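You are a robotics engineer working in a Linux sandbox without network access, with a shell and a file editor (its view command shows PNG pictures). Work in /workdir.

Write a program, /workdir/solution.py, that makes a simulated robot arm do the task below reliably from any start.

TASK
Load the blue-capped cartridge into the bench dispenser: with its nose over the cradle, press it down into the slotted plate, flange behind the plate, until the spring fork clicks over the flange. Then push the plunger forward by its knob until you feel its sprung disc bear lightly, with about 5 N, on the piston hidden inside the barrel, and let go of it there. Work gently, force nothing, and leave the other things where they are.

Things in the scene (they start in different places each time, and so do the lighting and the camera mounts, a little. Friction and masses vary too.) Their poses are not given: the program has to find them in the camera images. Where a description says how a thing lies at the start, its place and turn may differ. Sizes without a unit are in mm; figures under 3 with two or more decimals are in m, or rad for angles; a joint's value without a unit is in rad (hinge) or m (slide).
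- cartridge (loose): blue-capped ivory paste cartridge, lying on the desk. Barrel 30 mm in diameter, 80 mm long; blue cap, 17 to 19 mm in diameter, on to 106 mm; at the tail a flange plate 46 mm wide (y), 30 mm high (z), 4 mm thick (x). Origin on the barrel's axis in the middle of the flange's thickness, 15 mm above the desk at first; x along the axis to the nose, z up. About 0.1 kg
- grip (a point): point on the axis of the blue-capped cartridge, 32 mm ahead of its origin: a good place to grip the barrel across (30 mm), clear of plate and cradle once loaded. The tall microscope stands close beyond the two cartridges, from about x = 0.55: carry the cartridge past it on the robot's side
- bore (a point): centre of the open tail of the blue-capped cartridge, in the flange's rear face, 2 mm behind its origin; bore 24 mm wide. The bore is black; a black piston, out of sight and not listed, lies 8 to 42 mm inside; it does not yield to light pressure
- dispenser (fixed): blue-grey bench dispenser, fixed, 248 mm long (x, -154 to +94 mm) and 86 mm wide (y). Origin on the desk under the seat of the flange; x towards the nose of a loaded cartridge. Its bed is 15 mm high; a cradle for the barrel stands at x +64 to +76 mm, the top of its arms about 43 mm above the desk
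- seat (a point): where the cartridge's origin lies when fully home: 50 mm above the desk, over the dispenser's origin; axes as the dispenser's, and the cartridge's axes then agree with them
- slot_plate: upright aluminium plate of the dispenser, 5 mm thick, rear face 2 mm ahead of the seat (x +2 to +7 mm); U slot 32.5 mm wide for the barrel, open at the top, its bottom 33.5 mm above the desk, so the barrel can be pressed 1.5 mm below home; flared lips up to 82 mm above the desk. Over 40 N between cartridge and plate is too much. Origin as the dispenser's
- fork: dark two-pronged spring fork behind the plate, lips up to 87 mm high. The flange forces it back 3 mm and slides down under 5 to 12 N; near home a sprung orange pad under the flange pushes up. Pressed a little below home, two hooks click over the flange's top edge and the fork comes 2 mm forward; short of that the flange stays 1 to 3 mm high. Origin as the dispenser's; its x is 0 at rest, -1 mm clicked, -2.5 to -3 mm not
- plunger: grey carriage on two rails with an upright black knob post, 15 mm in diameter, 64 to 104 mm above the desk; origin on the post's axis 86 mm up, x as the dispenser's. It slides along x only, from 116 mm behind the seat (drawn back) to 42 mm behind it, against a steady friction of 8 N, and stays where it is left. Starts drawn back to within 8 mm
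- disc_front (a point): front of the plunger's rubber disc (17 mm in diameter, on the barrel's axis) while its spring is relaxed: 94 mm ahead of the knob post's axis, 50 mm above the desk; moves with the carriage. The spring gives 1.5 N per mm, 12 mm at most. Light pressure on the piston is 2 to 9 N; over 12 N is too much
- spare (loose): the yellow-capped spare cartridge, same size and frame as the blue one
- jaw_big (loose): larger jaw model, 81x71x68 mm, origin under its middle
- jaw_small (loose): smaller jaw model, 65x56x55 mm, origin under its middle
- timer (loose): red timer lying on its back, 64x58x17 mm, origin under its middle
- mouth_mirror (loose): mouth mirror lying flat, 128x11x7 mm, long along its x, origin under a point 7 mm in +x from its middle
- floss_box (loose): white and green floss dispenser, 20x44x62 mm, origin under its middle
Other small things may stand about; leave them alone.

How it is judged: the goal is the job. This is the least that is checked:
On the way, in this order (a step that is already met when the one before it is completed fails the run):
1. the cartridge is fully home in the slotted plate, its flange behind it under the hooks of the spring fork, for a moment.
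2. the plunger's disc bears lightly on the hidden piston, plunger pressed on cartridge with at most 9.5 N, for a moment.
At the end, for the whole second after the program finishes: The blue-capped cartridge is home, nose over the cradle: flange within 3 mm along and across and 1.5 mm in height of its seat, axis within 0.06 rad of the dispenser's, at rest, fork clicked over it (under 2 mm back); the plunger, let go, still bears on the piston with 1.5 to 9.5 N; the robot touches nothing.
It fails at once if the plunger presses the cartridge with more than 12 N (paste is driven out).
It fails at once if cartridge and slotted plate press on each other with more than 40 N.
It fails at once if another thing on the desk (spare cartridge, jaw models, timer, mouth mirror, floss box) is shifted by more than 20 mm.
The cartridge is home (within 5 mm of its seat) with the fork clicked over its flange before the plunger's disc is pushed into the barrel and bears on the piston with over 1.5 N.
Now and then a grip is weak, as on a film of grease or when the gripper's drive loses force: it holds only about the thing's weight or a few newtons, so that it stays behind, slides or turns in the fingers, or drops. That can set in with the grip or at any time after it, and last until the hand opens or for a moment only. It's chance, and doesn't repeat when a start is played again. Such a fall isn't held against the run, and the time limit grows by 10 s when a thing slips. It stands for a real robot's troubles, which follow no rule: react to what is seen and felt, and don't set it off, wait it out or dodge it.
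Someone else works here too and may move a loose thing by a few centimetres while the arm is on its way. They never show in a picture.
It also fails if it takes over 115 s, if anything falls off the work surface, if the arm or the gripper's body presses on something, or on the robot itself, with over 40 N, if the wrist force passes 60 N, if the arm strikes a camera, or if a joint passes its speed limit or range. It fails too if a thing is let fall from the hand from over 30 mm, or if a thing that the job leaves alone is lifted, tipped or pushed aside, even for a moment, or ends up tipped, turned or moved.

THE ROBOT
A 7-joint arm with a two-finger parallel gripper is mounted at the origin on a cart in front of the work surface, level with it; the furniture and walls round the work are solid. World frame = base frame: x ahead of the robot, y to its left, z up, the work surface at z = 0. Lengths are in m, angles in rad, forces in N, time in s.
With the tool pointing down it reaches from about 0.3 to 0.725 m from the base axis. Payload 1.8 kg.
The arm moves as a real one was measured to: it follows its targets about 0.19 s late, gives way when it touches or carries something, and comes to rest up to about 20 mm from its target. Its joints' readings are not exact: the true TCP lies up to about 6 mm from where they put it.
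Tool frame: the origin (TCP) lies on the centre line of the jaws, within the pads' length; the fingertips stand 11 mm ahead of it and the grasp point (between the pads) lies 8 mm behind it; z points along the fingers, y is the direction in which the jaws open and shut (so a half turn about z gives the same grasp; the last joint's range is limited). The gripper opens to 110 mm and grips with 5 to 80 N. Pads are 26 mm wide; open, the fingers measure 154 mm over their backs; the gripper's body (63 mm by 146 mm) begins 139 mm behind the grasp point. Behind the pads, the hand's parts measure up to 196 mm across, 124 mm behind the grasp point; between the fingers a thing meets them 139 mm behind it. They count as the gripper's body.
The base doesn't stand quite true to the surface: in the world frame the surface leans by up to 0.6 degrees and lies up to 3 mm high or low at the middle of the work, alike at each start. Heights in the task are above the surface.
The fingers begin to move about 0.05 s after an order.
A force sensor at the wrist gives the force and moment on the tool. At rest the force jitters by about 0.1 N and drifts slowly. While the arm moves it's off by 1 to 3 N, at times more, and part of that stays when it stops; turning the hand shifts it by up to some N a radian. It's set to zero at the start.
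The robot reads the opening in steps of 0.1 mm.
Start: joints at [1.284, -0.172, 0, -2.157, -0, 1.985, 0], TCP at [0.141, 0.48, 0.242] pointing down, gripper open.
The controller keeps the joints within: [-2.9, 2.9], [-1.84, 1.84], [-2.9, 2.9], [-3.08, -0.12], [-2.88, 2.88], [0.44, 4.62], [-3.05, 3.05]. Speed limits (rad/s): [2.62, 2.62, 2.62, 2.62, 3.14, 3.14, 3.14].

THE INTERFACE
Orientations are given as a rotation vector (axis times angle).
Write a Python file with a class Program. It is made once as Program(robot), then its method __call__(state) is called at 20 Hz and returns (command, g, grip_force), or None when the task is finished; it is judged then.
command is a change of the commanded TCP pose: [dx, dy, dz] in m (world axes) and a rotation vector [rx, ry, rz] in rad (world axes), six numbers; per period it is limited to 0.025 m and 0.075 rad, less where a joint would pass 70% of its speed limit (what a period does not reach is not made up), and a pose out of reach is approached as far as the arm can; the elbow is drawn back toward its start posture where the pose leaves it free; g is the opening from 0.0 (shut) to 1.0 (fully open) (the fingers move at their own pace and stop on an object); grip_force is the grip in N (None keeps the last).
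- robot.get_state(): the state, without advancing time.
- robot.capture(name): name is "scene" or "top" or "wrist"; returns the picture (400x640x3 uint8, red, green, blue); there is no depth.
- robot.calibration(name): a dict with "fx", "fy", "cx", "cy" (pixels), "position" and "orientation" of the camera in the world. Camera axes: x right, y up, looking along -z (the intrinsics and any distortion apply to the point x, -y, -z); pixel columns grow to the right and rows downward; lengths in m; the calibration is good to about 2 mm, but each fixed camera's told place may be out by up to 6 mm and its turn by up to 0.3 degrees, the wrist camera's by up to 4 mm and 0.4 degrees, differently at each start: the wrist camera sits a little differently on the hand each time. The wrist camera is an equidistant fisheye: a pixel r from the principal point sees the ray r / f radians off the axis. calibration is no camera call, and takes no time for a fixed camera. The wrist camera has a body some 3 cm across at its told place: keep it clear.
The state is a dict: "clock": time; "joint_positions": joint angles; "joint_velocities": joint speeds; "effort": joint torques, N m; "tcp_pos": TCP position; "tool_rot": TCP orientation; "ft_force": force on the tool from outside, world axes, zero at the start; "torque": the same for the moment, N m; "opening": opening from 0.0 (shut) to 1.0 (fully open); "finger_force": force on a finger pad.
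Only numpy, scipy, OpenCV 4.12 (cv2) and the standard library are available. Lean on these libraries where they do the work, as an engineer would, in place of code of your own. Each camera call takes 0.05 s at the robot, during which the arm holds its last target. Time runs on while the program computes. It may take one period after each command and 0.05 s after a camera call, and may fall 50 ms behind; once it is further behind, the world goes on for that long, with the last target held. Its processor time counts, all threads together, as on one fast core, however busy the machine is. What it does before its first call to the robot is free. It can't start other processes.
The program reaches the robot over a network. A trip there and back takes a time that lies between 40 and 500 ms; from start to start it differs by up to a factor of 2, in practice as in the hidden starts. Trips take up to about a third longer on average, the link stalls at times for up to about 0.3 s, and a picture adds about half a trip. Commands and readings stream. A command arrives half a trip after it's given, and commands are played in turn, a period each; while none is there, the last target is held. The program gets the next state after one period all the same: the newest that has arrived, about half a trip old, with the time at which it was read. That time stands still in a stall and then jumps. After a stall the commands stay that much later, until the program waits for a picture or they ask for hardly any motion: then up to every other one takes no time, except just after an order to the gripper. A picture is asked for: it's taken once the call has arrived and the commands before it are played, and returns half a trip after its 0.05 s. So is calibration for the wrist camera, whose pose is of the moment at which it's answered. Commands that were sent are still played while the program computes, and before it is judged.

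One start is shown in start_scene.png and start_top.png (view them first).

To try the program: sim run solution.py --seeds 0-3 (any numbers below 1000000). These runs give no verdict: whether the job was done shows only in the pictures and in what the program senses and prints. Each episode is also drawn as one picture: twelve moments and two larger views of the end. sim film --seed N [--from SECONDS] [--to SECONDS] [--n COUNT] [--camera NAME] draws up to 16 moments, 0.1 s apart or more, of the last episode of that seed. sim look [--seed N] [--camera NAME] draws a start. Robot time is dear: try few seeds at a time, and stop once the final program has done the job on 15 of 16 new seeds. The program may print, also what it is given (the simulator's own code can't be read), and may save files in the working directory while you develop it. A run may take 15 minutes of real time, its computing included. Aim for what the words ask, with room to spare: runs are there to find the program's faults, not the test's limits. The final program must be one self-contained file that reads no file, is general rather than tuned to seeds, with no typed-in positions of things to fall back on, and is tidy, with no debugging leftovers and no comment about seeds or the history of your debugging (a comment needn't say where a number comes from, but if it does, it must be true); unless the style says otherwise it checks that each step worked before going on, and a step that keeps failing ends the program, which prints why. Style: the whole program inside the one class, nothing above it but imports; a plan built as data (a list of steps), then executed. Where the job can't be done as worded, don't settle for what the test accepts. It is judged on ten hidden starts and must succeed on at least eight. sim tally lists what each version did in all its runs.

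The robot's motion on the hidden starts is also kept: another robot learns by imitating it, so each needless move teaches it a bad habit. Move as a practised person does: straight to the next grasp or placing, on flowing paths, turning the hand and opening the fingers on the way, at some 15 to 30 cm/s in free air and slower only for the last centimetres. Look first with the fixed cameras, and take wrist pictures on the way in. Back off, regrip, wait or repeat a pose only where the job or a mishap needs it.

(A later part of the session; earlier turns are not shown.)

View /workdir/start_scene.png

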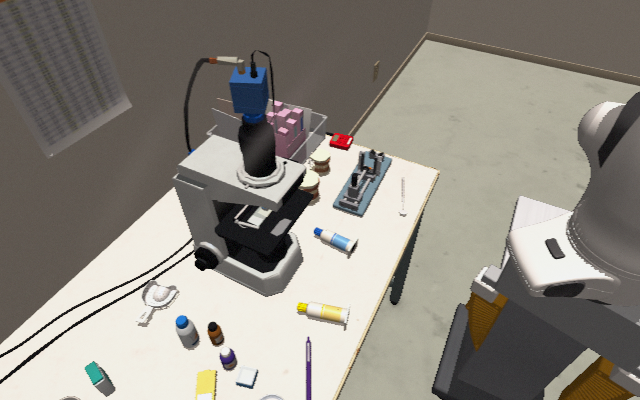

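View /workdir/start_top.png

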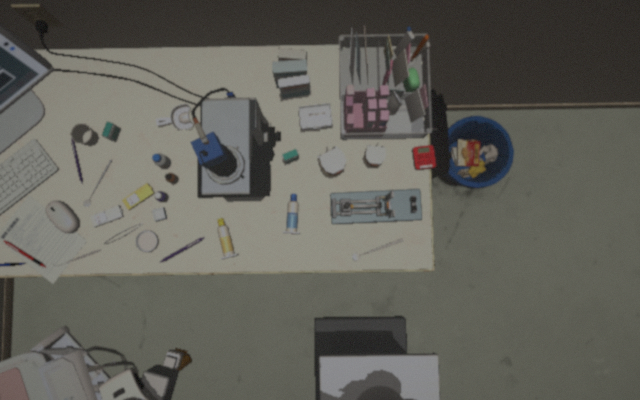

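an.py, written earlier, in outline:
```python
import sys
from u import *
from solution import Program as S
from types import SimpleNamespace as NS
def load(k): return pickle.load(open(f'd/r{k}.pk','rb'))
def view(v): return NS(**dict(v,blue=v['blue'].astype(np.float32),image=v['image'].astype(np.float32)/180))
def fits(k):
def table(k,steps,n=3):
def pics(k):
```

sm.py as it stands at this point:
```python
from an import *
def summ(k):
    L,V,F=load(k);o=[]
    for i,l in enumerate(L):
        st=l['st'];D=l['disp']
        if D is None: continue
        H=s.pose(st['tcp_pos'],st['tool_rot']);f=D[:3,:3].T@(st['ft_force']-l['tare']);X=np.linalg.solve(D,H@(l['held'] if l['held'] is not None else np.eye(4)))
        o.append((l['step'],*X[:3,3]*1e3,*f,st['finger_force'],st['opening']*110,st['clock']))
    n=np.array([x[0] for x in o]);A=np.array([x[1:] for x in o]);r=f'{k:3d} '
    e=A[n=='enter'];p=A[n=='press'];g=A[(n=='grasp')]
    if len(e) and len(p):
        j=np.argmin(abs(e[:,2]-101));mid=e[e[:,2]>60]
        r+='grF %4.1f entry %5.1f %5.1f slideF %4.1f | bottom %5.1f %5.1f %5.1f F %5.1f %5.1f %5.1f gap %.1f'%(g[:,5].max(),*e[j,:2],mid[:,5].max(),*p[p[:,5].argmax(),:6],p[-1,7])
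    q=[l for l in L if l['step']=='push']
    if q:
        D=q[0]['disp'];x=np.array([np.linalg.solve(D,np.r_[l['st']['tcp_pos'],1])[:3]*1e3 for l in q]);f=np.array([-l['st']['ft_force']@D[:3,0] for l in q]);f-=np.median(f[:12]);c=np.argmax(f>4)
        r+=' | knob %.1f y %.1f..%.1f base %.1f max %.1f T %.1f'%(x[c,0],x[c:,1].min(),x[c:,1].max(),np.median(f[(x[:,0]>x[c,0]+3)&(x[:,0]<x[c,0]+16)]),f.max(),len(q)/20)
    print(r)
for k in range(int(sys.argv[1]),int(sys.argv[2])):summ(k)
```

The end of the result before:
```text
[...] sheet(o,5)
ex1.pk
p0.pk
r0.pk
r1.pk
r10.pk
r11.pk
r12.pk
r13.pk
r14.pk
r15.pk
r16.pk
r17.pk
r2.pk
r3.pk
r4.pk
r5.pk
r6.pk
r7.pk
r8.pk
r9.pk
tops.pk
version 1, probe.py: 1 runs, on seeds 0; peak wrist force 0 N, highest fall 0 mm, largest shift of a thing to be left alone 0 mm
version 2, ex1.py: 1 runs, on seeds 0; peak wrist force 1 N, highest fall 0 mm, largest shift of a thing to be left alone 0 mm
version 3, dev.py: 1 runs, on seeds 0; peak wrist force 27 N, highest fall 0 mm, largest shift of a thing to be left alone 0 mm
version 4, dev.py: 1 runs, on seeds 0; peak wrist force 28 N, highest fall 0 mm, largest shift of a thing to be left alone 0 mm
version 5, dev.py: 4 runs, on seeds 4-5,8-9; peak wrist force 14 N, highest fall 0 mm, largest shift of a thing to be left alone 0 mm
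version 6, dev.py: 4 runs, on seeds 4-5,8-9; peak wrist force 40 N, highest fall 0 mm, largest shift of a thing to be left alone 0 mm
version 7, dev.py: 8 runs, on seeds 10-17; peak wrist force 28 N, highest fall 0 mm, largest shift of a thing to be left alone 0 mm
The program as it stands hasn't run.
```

```bash
cd /workdir && cat > t9.py <<'E'
from an import *
from scipy.ndimage import gaussian_filter1d
rows=[]
for k in range(5,18):
    try: L,V,F=load(k)
    except Exception as e: continue
    for j,v0 in enumerate(V):
        if v0['step'] not in('aim','press','regrip'): continue
        v=view(v0);D=L[min(v0['i']+1,len(L)-1)]['disp']
        eye=np.linalg.solve(D,v.camera[:,3]);ys=np.copysign(np.arange(0.011,0.0161,0.001),eye[1]);xs=np.arange(-.007,.007,.00005)
        def shift(edge,pol,around=0):
            strip=s.rectify(v,v.blue,D@s.pose(edge),xs+around,ys).mean(axis=1);return around+xs[np.argmax(pol*gaussian_filter1d(strip,14,order=1))]
        b=shift(s.BLOCK_FRONT,1);f=shift(s.FORK_REAR,-1,b-.004);br=shift(s.BLOCK_REAR,-1,b)
        print(k,v0['step'],'eye',(eye[:3]*1e3).round(0),'slope %.2f'%((-.0043-eye[0])/(eye[2]-.025)),'block %.1f setback %.2f  blockrear %.2f'%(b*1e3,(b-f)*1e3,(b-br)*1e3))
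E
python3 t9.py
```

```text
5 aim eye [-29.  19. 332.] slope 0.08 block 4.7 setback -0.35  blockrear -4.30
5 aim eye [-26.  23. 348.] slope 0.07 block 5.5 setback -0.40  blockrear 4.00
5 aim eye [-26.  20. 332.] slope 0.07 block 5.1 setback -0.25  blockrear -4.75
5 aim eye [-23.  23. 348.] slope 0.06 block 5.0 setback -0.20  blockrear 4.50
5 aim eye [-26.  20. 332.] slope 0.07 block 4.9 setback -0.25  blockrear -5.70
5 aim eye [-23.  23. 348.] slope 0.06 block 4.4 setback -0.50  blockrear -4.70
5 aim eye [-26.  20. 332.] slope 0.07 block 5.0 setback -0.45  blockrear 3.85
5 aim eye [-23.  22. 349.] slope 0.06 block 4.6 setback -0.55  blockrear 2.75
6 aim eye [-33.   7. 342.] slope 0.09 block -0.4 setback -0.60  blockrear -6.25
6 press eye [-34.  22. 271.] slope 0.12 block -1.8 setback 0.75  blockrear 6.30
7 aim eye [-29. -27. 342.] slope 0.08 block -0.8 setback -1.15  blockrear 4.15
7 press eye [-33. -21. 272.] slope 0.12 block -2.3 setback 2.65  blockrear -0.85
7 press eye [-33. -21. 269.] slope 0.12 block -0.9 setback 3.05  blockrear -1.05
7 regrip eye [-28.  22. 279.] slope 0.09 block -0.9 setback 0.30  blockrear -4.65
7 regrip eye [-27.  22. 288.] slope 0.09 block 0.3 setback 0.30  blockrear -3.40
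7 press eye [-33.  19. 256.] slope 0.13 block -0.3 setback 0.50  blockrear -4.30
8 aim eye [-35.  21. 338.] slope 0.10 block -0.2 setback -0.30  blockrear 3.25
8 press eye [-36.  21. 268.] slope 0.13 block -1.3 setback 0.95  blockrear 3.10
9 aim eye [-53.  13. 333.] slope 0.16 block -0.3 setback -0.90  blockrear -0.30
9 press eye [-53.  22. 262.] slope 0.21 block -2.3 setback 0.30  blockrear -0.80
10 aim eye [-37.  19. 340.] slope 0.10 block -0.2 setback -0.45  blockrear 1.05
10 press eye [-38.  25. 267.] slope 0.14 block -1.8 setback 0.90  blockrear -5.30
11 aim eye [-34.  17. 336.] slope 0.10 block -0.2 setback -0.25  blockrear 2.40
11 press eye [-36.  19. 264.] slope 0.13 block -1.2 setback 1.00  blockrear -4.20
12 aim eye [-35.  14. 336.] slope 0.10 block -0.5 setback -1.00  blockrear -5.10
12 press eye [-34.  22. 263.] slope 0.13 block -2.2 setback 0.65  blockrear -3.45
13 aim eye [-78.   3. 316.] slope 0.26 block 0.3 setback 0.45  blockrear -6.15
13 press eye [-85.  18. 241.] slope 0.37 block -0.6 setback 2.20  blockrear 0.70
13 regrip eye [-36.  20. 283.] slope 0.12 block -1.8 setback 1.05  blockrear -3.45
14 aim eye [-40.  15. 338.] slope 0.11 block -0.0 setback 0.05  blockrear 3.50
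14 press eye [-39.  22. 266.] slope 0.14 block -1.7 setback 1.15  blockrear 4.55
15 aim eye [-97.  15. 297.] slope 0.34 block 0.3 setback 0.60  blockrear 0.75
15 press eye [-99.  23. 226.] slope 0.47 block -0.4 setback 2.50  blockrear 1.25
15 regrip eye [-36.  27. 278.] slope 0.13 block -1.8 setback 0.45  blockrear -4.50
16 aim eye [-30.  13. 337.] slope 0.08 block -0.4 setback -0.85  blockrear 2.95
16 press eye [-38.  22. 264.] slope 0.14 block -1.1 setback 1.00  blockrear -4.85
17 aim eye [-33.   8. 336.] slope 0.09 block -0.4 setback -0.95  blockrear -4.90
17 press eye [-33.  22. 263.] slope 0.12 block -1.5 setback 0.45  blockrear -4.05
```

```bash
cd /workdir && python3 sm.py 6 18; python3 - <<'E'
from an import *
for k in (10,12,14,17):
    L,V,F=load(k);print(k,L[-1]['disp'][:3,3].round(3),R.from_matrix(L[-1]['disp'][:3,:3]).as_euler('xyz').round(2))
table(10,['carry','aim','enter','press','release'],2)
E
```

```text
  6 grF  1.7 entry  -1.1  -1.2 slideF 11.3 | bottom  -0.6  -2.7  54.3 F  -2.6  -2.0  27.1 gap 26.8 | knob -132.9 y 0.1..0.5 base 8.2 max 12.7 T 4.5
  7 grF  1.3 entry  -0.6   0.2 slideF 12.2 | bottom  -0.8  -3.9  53.4 F  -1.8  -4.8  40.7 gap 24.3 | knob -129.5 y 1.2..1.5 base 8.5 max 13.4 T 5.4
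  8 grF  0.9 entry   0.8   0.3 slideF 10.7 | bottom   0.0  -2.4  54.4 F  -2.6  -2.9  26.8 gap 26.8 | knob -129.4 y 1.8..2.1 base 7.7 max 12.6 T 5.4
  9 grF  1.6 entry  -0.5   0.5 slideF  9.4 | bottom  -1.4  -2.4  55.2 F  -2.9  -3.5  27.9 gap 26.8 | knob -136.6 y 1.3..1.6 base 8.3 max 12.8 T 3.5
 10 grF  0.6 entry  -0.4  -0.1 slideF  8.8 | bottom  -1.1  -2.0  54.4 F  -1.5  -1.5  27.6 gap 26.8 | knob -134.5 y 0.3..0.8 base 7.9 max 12.7 T 4.4
 11 grF  0.4 entry  -0.4  -1.4 slideF  8.9 | bottom   0.1  -2.9  53.4 F  -1.5  -1.7  27.2 gap 26.8 | knob -131.0 y 0.9..1.4 base 8.1 max 13.3 T 4.0
 12 grF  0.7 entry  -0.6  -0.3 slideF  9.8 | bottom  -1.0  -2.5  54.8 F  -1.2  -1.7  28.4 gap 26.8 | knob -138.8 y 0.8..1.3 base 7.9 max 12.4 T 4.2
 13 grF  0.9 entry  -0.8   0.1 slideF 10.7 | bottom  -0.5  -3.9  52.9 F  -2.1  -2.8  28.6 gap 26.6 | knob -137.5 y 0.4..0.7 base 8.0 max 12.8 T 3.9
 14 grF  1.3 entry  -0.4   0.6 slideF 11.8 | bottom  -0.7  -2.0  53.6 F  -2.6  -2.1  26.8 gap 26.8 | knob -135.2 y 1.1..1.5 base 8.3 max 13.1 T 4.8
 15 grF  0.8 entry  -0.8   0.8 slideF  9.5 | bottom  -1.8  -3.3  54.7 F  -2.5  -1.7  27.4 gap 26.5 | knob -138.1 y 0.4..1.1 base 7.7 max 13.1 T 5.7
 16 grF  0.5 entry  -0.2   0.8 slideF 11.4 | bottom  -0.2  -2.4  54.6 F  -2.1  -2.5  28.2 gap 26.8 | knob -132.0 y 1.7..2.3 base 8.1 max 13.2 T 5.5
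 17 grF  0.7 entry  -0.4  -0.0 slideF  9.6 | bottom  -0.3  -2.6  54.7 F  -1.6  -1.9  28.5 gap 26.8 | knob -134.4 y 0.6..1.4 base 8.5 max 13.8 T 5.8
10 [ 0.518 -0.043 -0.005] [ 0.    0.   -1.76]
12 [ 0.533  0.03  -0.007] [ 0.    0.   -1.74]
14 [ 0.564 -0.02  -0.004] [ 0.   0.  -1.4]
17 [ 0.578  0.016 -0.005] [ 0.    0.   -1.65]
  80  5.09 carry ref  470.0  345.5   16.2 | is  469.1  345.7   16.0 | e   0.9  -0.2   0.2  -1  -4   1 | F   0.1  -0.1  -0.6 | ld 1 gap 41.3 ff 0
  82  5.20 carry ref  469.8  345.5   17.7 | is  469.1  345.9   15.9 | e   0.9  -0.4   0.1  -1  -4   1 | F  -0.8  -0.5   2.6 | ld 1 gap 26.8 ff 70
  84  5.29 carry ref  469.1  345.5   23.5 | is  469.1  345.9   15.9 | e   0.9  -0.4   0.2  -1  -4   1 | F  -1.0  -0.7   3.6 | ld 1 gap 26.8 ff 70
  86  5.40 carry ref  467.2  345.1   35.7 | is  469.1  345.9   16.0 | e   0.9  -0.4   0.1  -1  -4   1 | F  -0.7  -0.7   2.2 | ld 1 gap 26.8 ff 70
  88  5.50 carry ref  464.0  342.7   54.3 | is  469.2  346.0   16.2 | e   0.8  -0.5  -0.1  -1  -4   4 | F  -0.0  -0.2  -1.7 | ld 1 gap 26.8 ff 70
  90  5.59 carry ref  459.8  335.6   76.1 | is  469.8  346.6   18.7 | e  -0.0  -1.1  -1.0  -2  -0  12 | F   0.1   0.5  -1.9 | ld 1 gap 26.8 ff 70
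  92  5.70 carry ref  455.9  322.3   96.5 | is  468.6  345.7   29.3 | e  -0.3  -0.3  -0.6   2  -0  12 | F   0.4   0.2  -2.8 | ld 1 gap 26.8 ff 70
  94  5.79 carry ref  452.9  304.1  113.1 | is  467.1  343.8   46.4 | e  -1.4   0.5  -2.0   6   2  13 | F  -0.0  -0.0  -3.5 | ld 1 gap 26.8 ff 70
  96  5.90 carry ref  451.1  282.9  125.8 | is  463.8  339.8   73.1 | e  -4.0  -4.2   3.0   7   6 -16 | F  -0.4   2.3  -1.1 | ld 1 gap 26.8 ff 70
  98  5.99 carry ref  450.1  260.0  135.4 | is  460.2  331.6   96.0 | e  -2.4  -1.9  -9.3   4   8  19 | F  -1.9   3.2   0.8 | ld 1 gap 26.8 ff 70
 100  6.10 carry ref  450.0  236.2  142.6 | is  456.9  313.7  117.5 | e  -3.9  -9.6  -4.5  -0   8 -16 | F  -2.5   0.5   0.8 | ld 1 gap 26.8 ff 70
 102  6.19 carry ref  450.4  212.0  147.9 | is  455.9  292.9  129.8 | e  -4.0   0.8 -10.0  -2   7  21 | F  -2.2  -1.2  -1.1 | ld 1 gap 26.8 ff 70
 104  6.29 carry ref  451.5  187.4  151.7 | is  455.9  267.7  138.8 | e  -5.4   3.9  -7.9  -3   5  22 | F  -1.2  -1.5  -1.9 | ld 1 gap 26.8 ff 70
 106  6.39 carry ref  453.0  162.8  154.3 | is  455.9  242.4  145.0 | e  -6.0  -6.2  -2.4  -2   4 -18 | F  -0.8  -0.8  -1.0 | ld 1 gap 26.8 ff 70
 108  6.48 carry ref  455.0  138.0  155.9 | is  455.9  219.9  149.3 | e  -5.8   4.3  -3.9  -2   3  16 | F  -0.9  -0.1  -0.9 | ld 1 gap 26.8 ff 70
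 110  6.60 carry ref  457.5  113.3  156.4 | is  456.2  191.6  153.6 | e  -4.8  -4.1  -1.8  -2   3 -12 | F  -1.8   0.5  -0.2 | ld 1 gap 26.8 ff 70
 112  6.70 carry ref  460.4   88.7  156.2 | is  457.1  167.1  156.1 | e  -4.1  -4.4  -1.7  -3   3 -12 | F   0.1  -0.5  -0.5 | ld 1 gap 26.8 ff 70
 114  6.80 carry ref  463.8   64.1  155.1 | is  458.4  142.4  157.5 | e  -3.4  -4.4  -1.7  -3   4 -12 | F  -0.2   0.6  -1.1 | ld 1 gap 26.8 ff 70
 116  6.89 carry ref  467.8   39.6  153.2 | is  459.9  119.6  158.0 | e  -2.4  -6.3  -1.5  -3   4 -19 | F  -1.7   0.6  -0.6 | ld 1 gap 26.8 ff 70
 118  7.00 carry ref  472.5   15.4  150.4 | is  461.7   92.7  157.5 | e  -1.3  -4.0  -1.3  -3   2 -13 | F  -1.4   1.6  -1.5 | ld 1 gap 26.8 ff 70
 120  7.10 carry ref  478.0   -8.6  146.6 | is  463.6   68.1  156.3 | e   0.3  -4.0  -1.2  -3  -0 -13 | F  -2.2   0.8  -1.9 | ld 1 gap 26.8 ff 70
 122  7.20 carry ref  484.5  -31.5  141.7 | is  467.1   44.3  154.8 | e   0.7  -4.7  -1.6  -4   3 -13 | F  -1.5   0.3  -2.0 | ld 1 gap 26.8 ff 70
 124  7.29 carry ref  491.9  -50.9  135.9 | is  471.2   22.8  152.7 | e  -1.2   4.7  -0.8  -6   8  22 | F  -1.8  -0.2  -1.4 | ld 1 gap 26.8 ff 70
 126  7.39 carry ref  499.0  -63.8  130.2 | is  475.8   -1.3  148.6 | e  -0.7   4.6   0.1  -3   8  20 | F  -2.1   1.6  -0.9 | ld 1 gap 26.8 ff 70
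 128  7.50 carry ref  504.2  -69.8  126.1 | is  482.7  -26.2  143.2 | e   1.8  -5.3  -1.5  -2   7 -14 | F  -2.0   1.9  -0.0 | ld 1 gap 26.8 ff 70
 130  7.59 carry ref  506.4  -71.5  124.3 | is  489.6  -45.0  137.7 | e  -1.5   3.2   1.2  -3   7  19 | F  -1.7   1.6  -0.4 | ld 1 gap 26.8 ff 70
 132  7.70 carry ref  506.8  -71.7  124.0 | is  497.6  -62.1  130.9 | e   1.4  -1.7  -0.7  -3   7  -4 | F  -0.9  -0.3  -0.8 | ld 1 gap 26.8 ff 70
 134  7.79 carry ref  506.8  -71.7  124.0 | is  502.8  -69.9  126.1 | e   1.4   0.1  -0.0  -2   7  -2 | F  -1.1   0.7  -1.8 | ld 1 gap 26.8 ff 70
 136  8.25 enter ref   -0.9   -5.9  126.7 | is   -1.3   -5.6  127.1 | e   0.4  -0.2  -0.2  -9  -6   2 | F   0.0   0.0   0.0 | ld 1 gap 26.8 ff 70
 138  8.41 enter ref   -0.8   -5.8  126.5 | is   -0.9   -5.4  127.0 | e   0.0  -0.4  -0.1  -9  -6   3 | F  -0.1   0.3  -0.1 | ld 1 gap 26.8 ff 70
 140  8.51 enter ref   -0.8   -5.3  125.7 | is   -0.9   -5.4  126.9 | e   0.0  -0.4   0.0  -9  -6   3 | F  -0.2   0.6  -0.0 | ld 1 gap 26.8 ff 70
 142  8.60 enter ref   -0.6   -4.4  123.9 | is   -0.9   -5.4  126.8 | e   0.1  -0.4   0.1  -9  -6   3 | F  -0.1   0.4   0.1 | ld 1 gap 26.8 ff 70
 144  8.70 enter ref   -0.5   -3.1  121.1 | is   -1.0   -5.4  126.7 | e   0.2  -0.3  -0.1  -9  -6   3 | F  -0.0   0.2   0.1 | ld 1 gap 26.8 ff 70
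 146  8.80 enter ref   -0.3   -1.8  117.5 | is   -1.0   -5.2  126.2 | e   0.2  -0.1  -0.4  -8  -5   3 | F   0.5  -0.1  -0.3 | ld 1 gap 26.8 ff 70
 148  8.90 enter ref   -0.1   -1.0  113.6 | is   -0.9   -4.8  124.9 | e   0.1  -0.0   0.2  -6  -4   3 | F   0.2  -0.3  -0.1 | ld 1 gap 26.8 ff 70
 150  9.00 enter ref   -0.1   -0.5  109.6 | is   -0.8   -4.1  122.5 | e   0.3   0.4   0.1  -3  -3   5 | F  -0.2   0.0  -0.1 | ld 1 gap 26.8 ff 70
 152  9.11 enter ref   -0.0   -0.2  105.6 | is   -0.8   -2.5  119.0 | e   0.4   0.1   0.5  -2  -3   1 | F   0.2   0.8  -0.1 | ld 1 gap 26.8 ff 70
 154  9.21 enter ref   -0.0   -0.1  101.5 | is   -0.6   -1.4  115.0 | e   0.4   0.1   0.7  -1  -3  -2 | F   0.2   0.3  -0.7 | ld 1 gap 26.8 ff 70
 156  9.31 enter ref   -0.0   -0.0   97.5 | is   -0.4   -0.8  111.0 | e   0.3   0.1   0.7  -0  -3  -3 | F   0.4   0.3  -1.2 | ld 1 gap 26.8 ff 70
 158  9.40 enter ref   -0.0    0.0   93.4 | is   -0.4   -0.2  107.5 | e   0.3  -0.2   0.1   0  -2  -4 | F   0.4   0.5  -0.2 | ld 1 gap 26.8 ff 70
 160  9.51 enter ref   -0.0    0.0   89.4 | is   -0.4    0.1  103.1 | e   0.4  -0.4   0.5   0  -2  -4 | F   0.4   0.6  -0.6 | ld 1 gap 26.8 ff 70
 162  9.61 enter ref   -0.0    0.0   85.3 | is   -0.5   -0.4   98.7 | e   0.4   0.2   0.9   1  -2  -5 | F   0.1   0.0  -0.2 | ld 0 gap 26.8 ff 70
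 164  9.71 enter ref   -0.0    0.0   81.3 | is    0.8   -0.3   94.9 | e  -0.8   0.2   0.6  -0  -2  -4 | F   0.1   0.1   1.1 | ld 2 gap 26.8 ff 70
 166  9.81 enter ref   -0.0    0.0   77.3 | is    0.8    0.2   92.6 | e  -0.8  -0.2  -1.1  -2  -3  -2 | F   0.8  -0.9   4.1 | ld 3 gap 26.8 ff 70
 168  9.91 enter ref   -0.0    0.0   73.2 | is    0.5    0.5   91.6 | e  -0.5  -0.6  -0.1  -4  -4  -2 | F   1.2  -0.9   5.8 | ld 5 gap 26.8 ff 70
 170 10.00 enter ref   -0.0    0.0   69.2 | is    0.4    0.5   90.5 | e  -0.4  -0.5  -1.0  -5  -5  -2 | F   1.0  -2.1   8.8 | ld 7 gap 26.8 ff 70
 172 10.09 enter ref   -0.0    0.0   65.1 | is   -0.4    0.0   88.3 | e   0.3  -0.0  -0.7  -5  -7  -1 | F  -0.0  -0.7   5.7 | ld 7 gap 26.8 ff 70
 174 10.21 enter ref   -0.0    0.0   61.1 | is   -0.8   -1.3   79.5 | e   0.7   1.3  -0.0  -2  -7  -0 | F  -1.3   0.6   3.0 | ld 7 gap 26.8 ff 70
 176 10.31 enter ref   -0.0    0.0   57.3 | is   -0.9   -2.6   69.3 | e   0.8   2.6   0.1   2  -5   1 | F  -1.4   1.4   3.3 | ld 7 gap 26.8 ff 70
 178 10.40 enter ref   -0.0    0.0   54.2 | is   -1.0   -2.5   61.3 | e   1.0   2.6  -0.1   5  -4   2 | F  -2.1   2.4   3.6 | ld 7 gap 26.8 ff 70
 180 10.50 enter ref   -0.0    0.0   52.2 | is   -1.1   -2.2   55.6 | e   1.0   2.3   0.1   6  -3   1 | F  -2.3   0.0  11.4 | ld 7 gap 26.8 ff 70
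 182 10.60 enter ref   -0.0    0.0   51.3 | is   -1.0   -2.0   55.4 | e   1.0   2.0   0.4   5  -3   2 | F  -1.4  -0.9  11.6 | ld 7 gap 26.8 ff 70
 184 10.71 enter ref   -0.0    0.0   51.0 | is   -1.0   -1.9   55.4 | e   1.0   2.0   0.4   6  -4   2 | F  -1.3  -1.5  13.6 | ld 7 gap 26.8 ff 70
 186 10.81 press ref    0.0    0.0   51.0 | is   -1.0   -1.9   55.4 | e   1.0   2.0  -1.0   5  -5   2 | F  -1.4  -1.6  15.0 | ld 5 gap 26.8 ff 70
 188 10.90 press ref    0.0    0.0   51.0 | is   -1.0   -1.9   55.4 | e   1.0   2.0  -1.0   5  -5   3 | F  -1.3  -2.2  15.4 | ld 7 gap 26.8 ff 70
 190 11.00 press ref    0.0    0.0   51.0 | is   -1.0   -1.9   55.4 | e   1.0   1.9  -1.0   5  -6   3 | F  -1.5  -2.5  15.7 | ld 9 gap 26.8 ff 70
 192 11.11 press ref    0.0    0.0   51.0 | is   -1.0   -1.8   55.4 | e   1.0   1.9  -4.2   5  -6   3 | F  -1.3  -2.5  15.1 | ld 11 gap 26.8 ff 70
 194 11.21 press ref    0.0    0.0   51.0 | is   -1.0   -1.8   55.4 | e   1.0   1.9  -4.2   5  -6   2 | F  -1.6  -2.3  14.5 | ld 13 gap 26.8 ff 70
 196 11.30 press ref    0.0    0.0   51.0 | is   -1.0   -1.9   55.3 | e   1.0   2.0  -4.2   5  -5   2 | F  -1.3  -2.1  16.1 | ld 15 gap 26.8 ff 70
 198 11.40 press ref    0.0    0.0   51.0 | is   -1.0   -2.0   55.3 | e   1.0   2.0  -4.1   6  -5   2 | F  -1.4  -2.0  18.0 | ld 17 gap 26.8 ff 70
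 200 11.51 press ref    0.0    0.0   51.0 | is   -1.0   -1.9   54.9 | e   1.0   2.0  -3.8   4  -4   2 | F  -1.6  -1.0  19.1 | ld 20 gap 26.8 ff 70
 202 11.61 press ref    0.0    0.0   51.0 | is   -1.1   -1.9   54.7 | e   1.1   1.9  -3.5   4  -4   2 | F  -1.6  -1.2  22.0 | ld 20 gap 26.8 ff 70
 204 11.71 press ref    0.0    0.0   51.0 | is   -1.1   -1.9   54.6 | e   1.1   2.0  -3.5   4  -3   2 | F  -1.6  -1.2  23.5 | ld 20 gap 26.8 ff 70
 206 11.81 press ref    0.0    0.0   51.0 | is   -1.1   -2.0   54.5 | e   1.1   2.1  -3.4   4  -3   2 | F  -1.5  -1.2  25.6 | ld 20 gap 26.8 ff 70
 208 12.26 press ref    0.0    0.0   51.0 | is   -1.1   -2.0   54.4 | e   1.1   2.1  -3.3   4  -1   2 | F  -1.8  -1.3  27.5 | ld 15 gap 26.8 ff 70
 210 12.36 press ref    0.0    0.0   51.0 | is   -1.1   -2.0   54.4 | e   1.1   2.1  -3.3   4  -1   2 | F  -1.6  -1.4  27.5 | ld 10 gap 26.8 ff 70
 212 12.46 press ref    0.0    0.0   51.0 | is   -1.1   -2.0   54.4 | e   1.1   2.1  -3.3   4  -1   2 | F  -1.5  -1.5  27.6 | ld 5 gap 26.8 ff 70
 214 12.57 press ref    0.0    0.0   51.0 | is   -1.1   -1.9   54.5 | e   1.1   1.9  -3.5   3  -1   2 | F  -1.3  -1.5  22.9 | ld 0 gap 26.8 ff 70
 216 12.66 relea ref   31.3    0.5   53.7 | is   30.1   -1.3   57.3 | e   1.1   1.8  -3.6   2  -1   2 | F  -0.8  -1.3  18.1 | ld 0 gap 26.8 ff 70
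```

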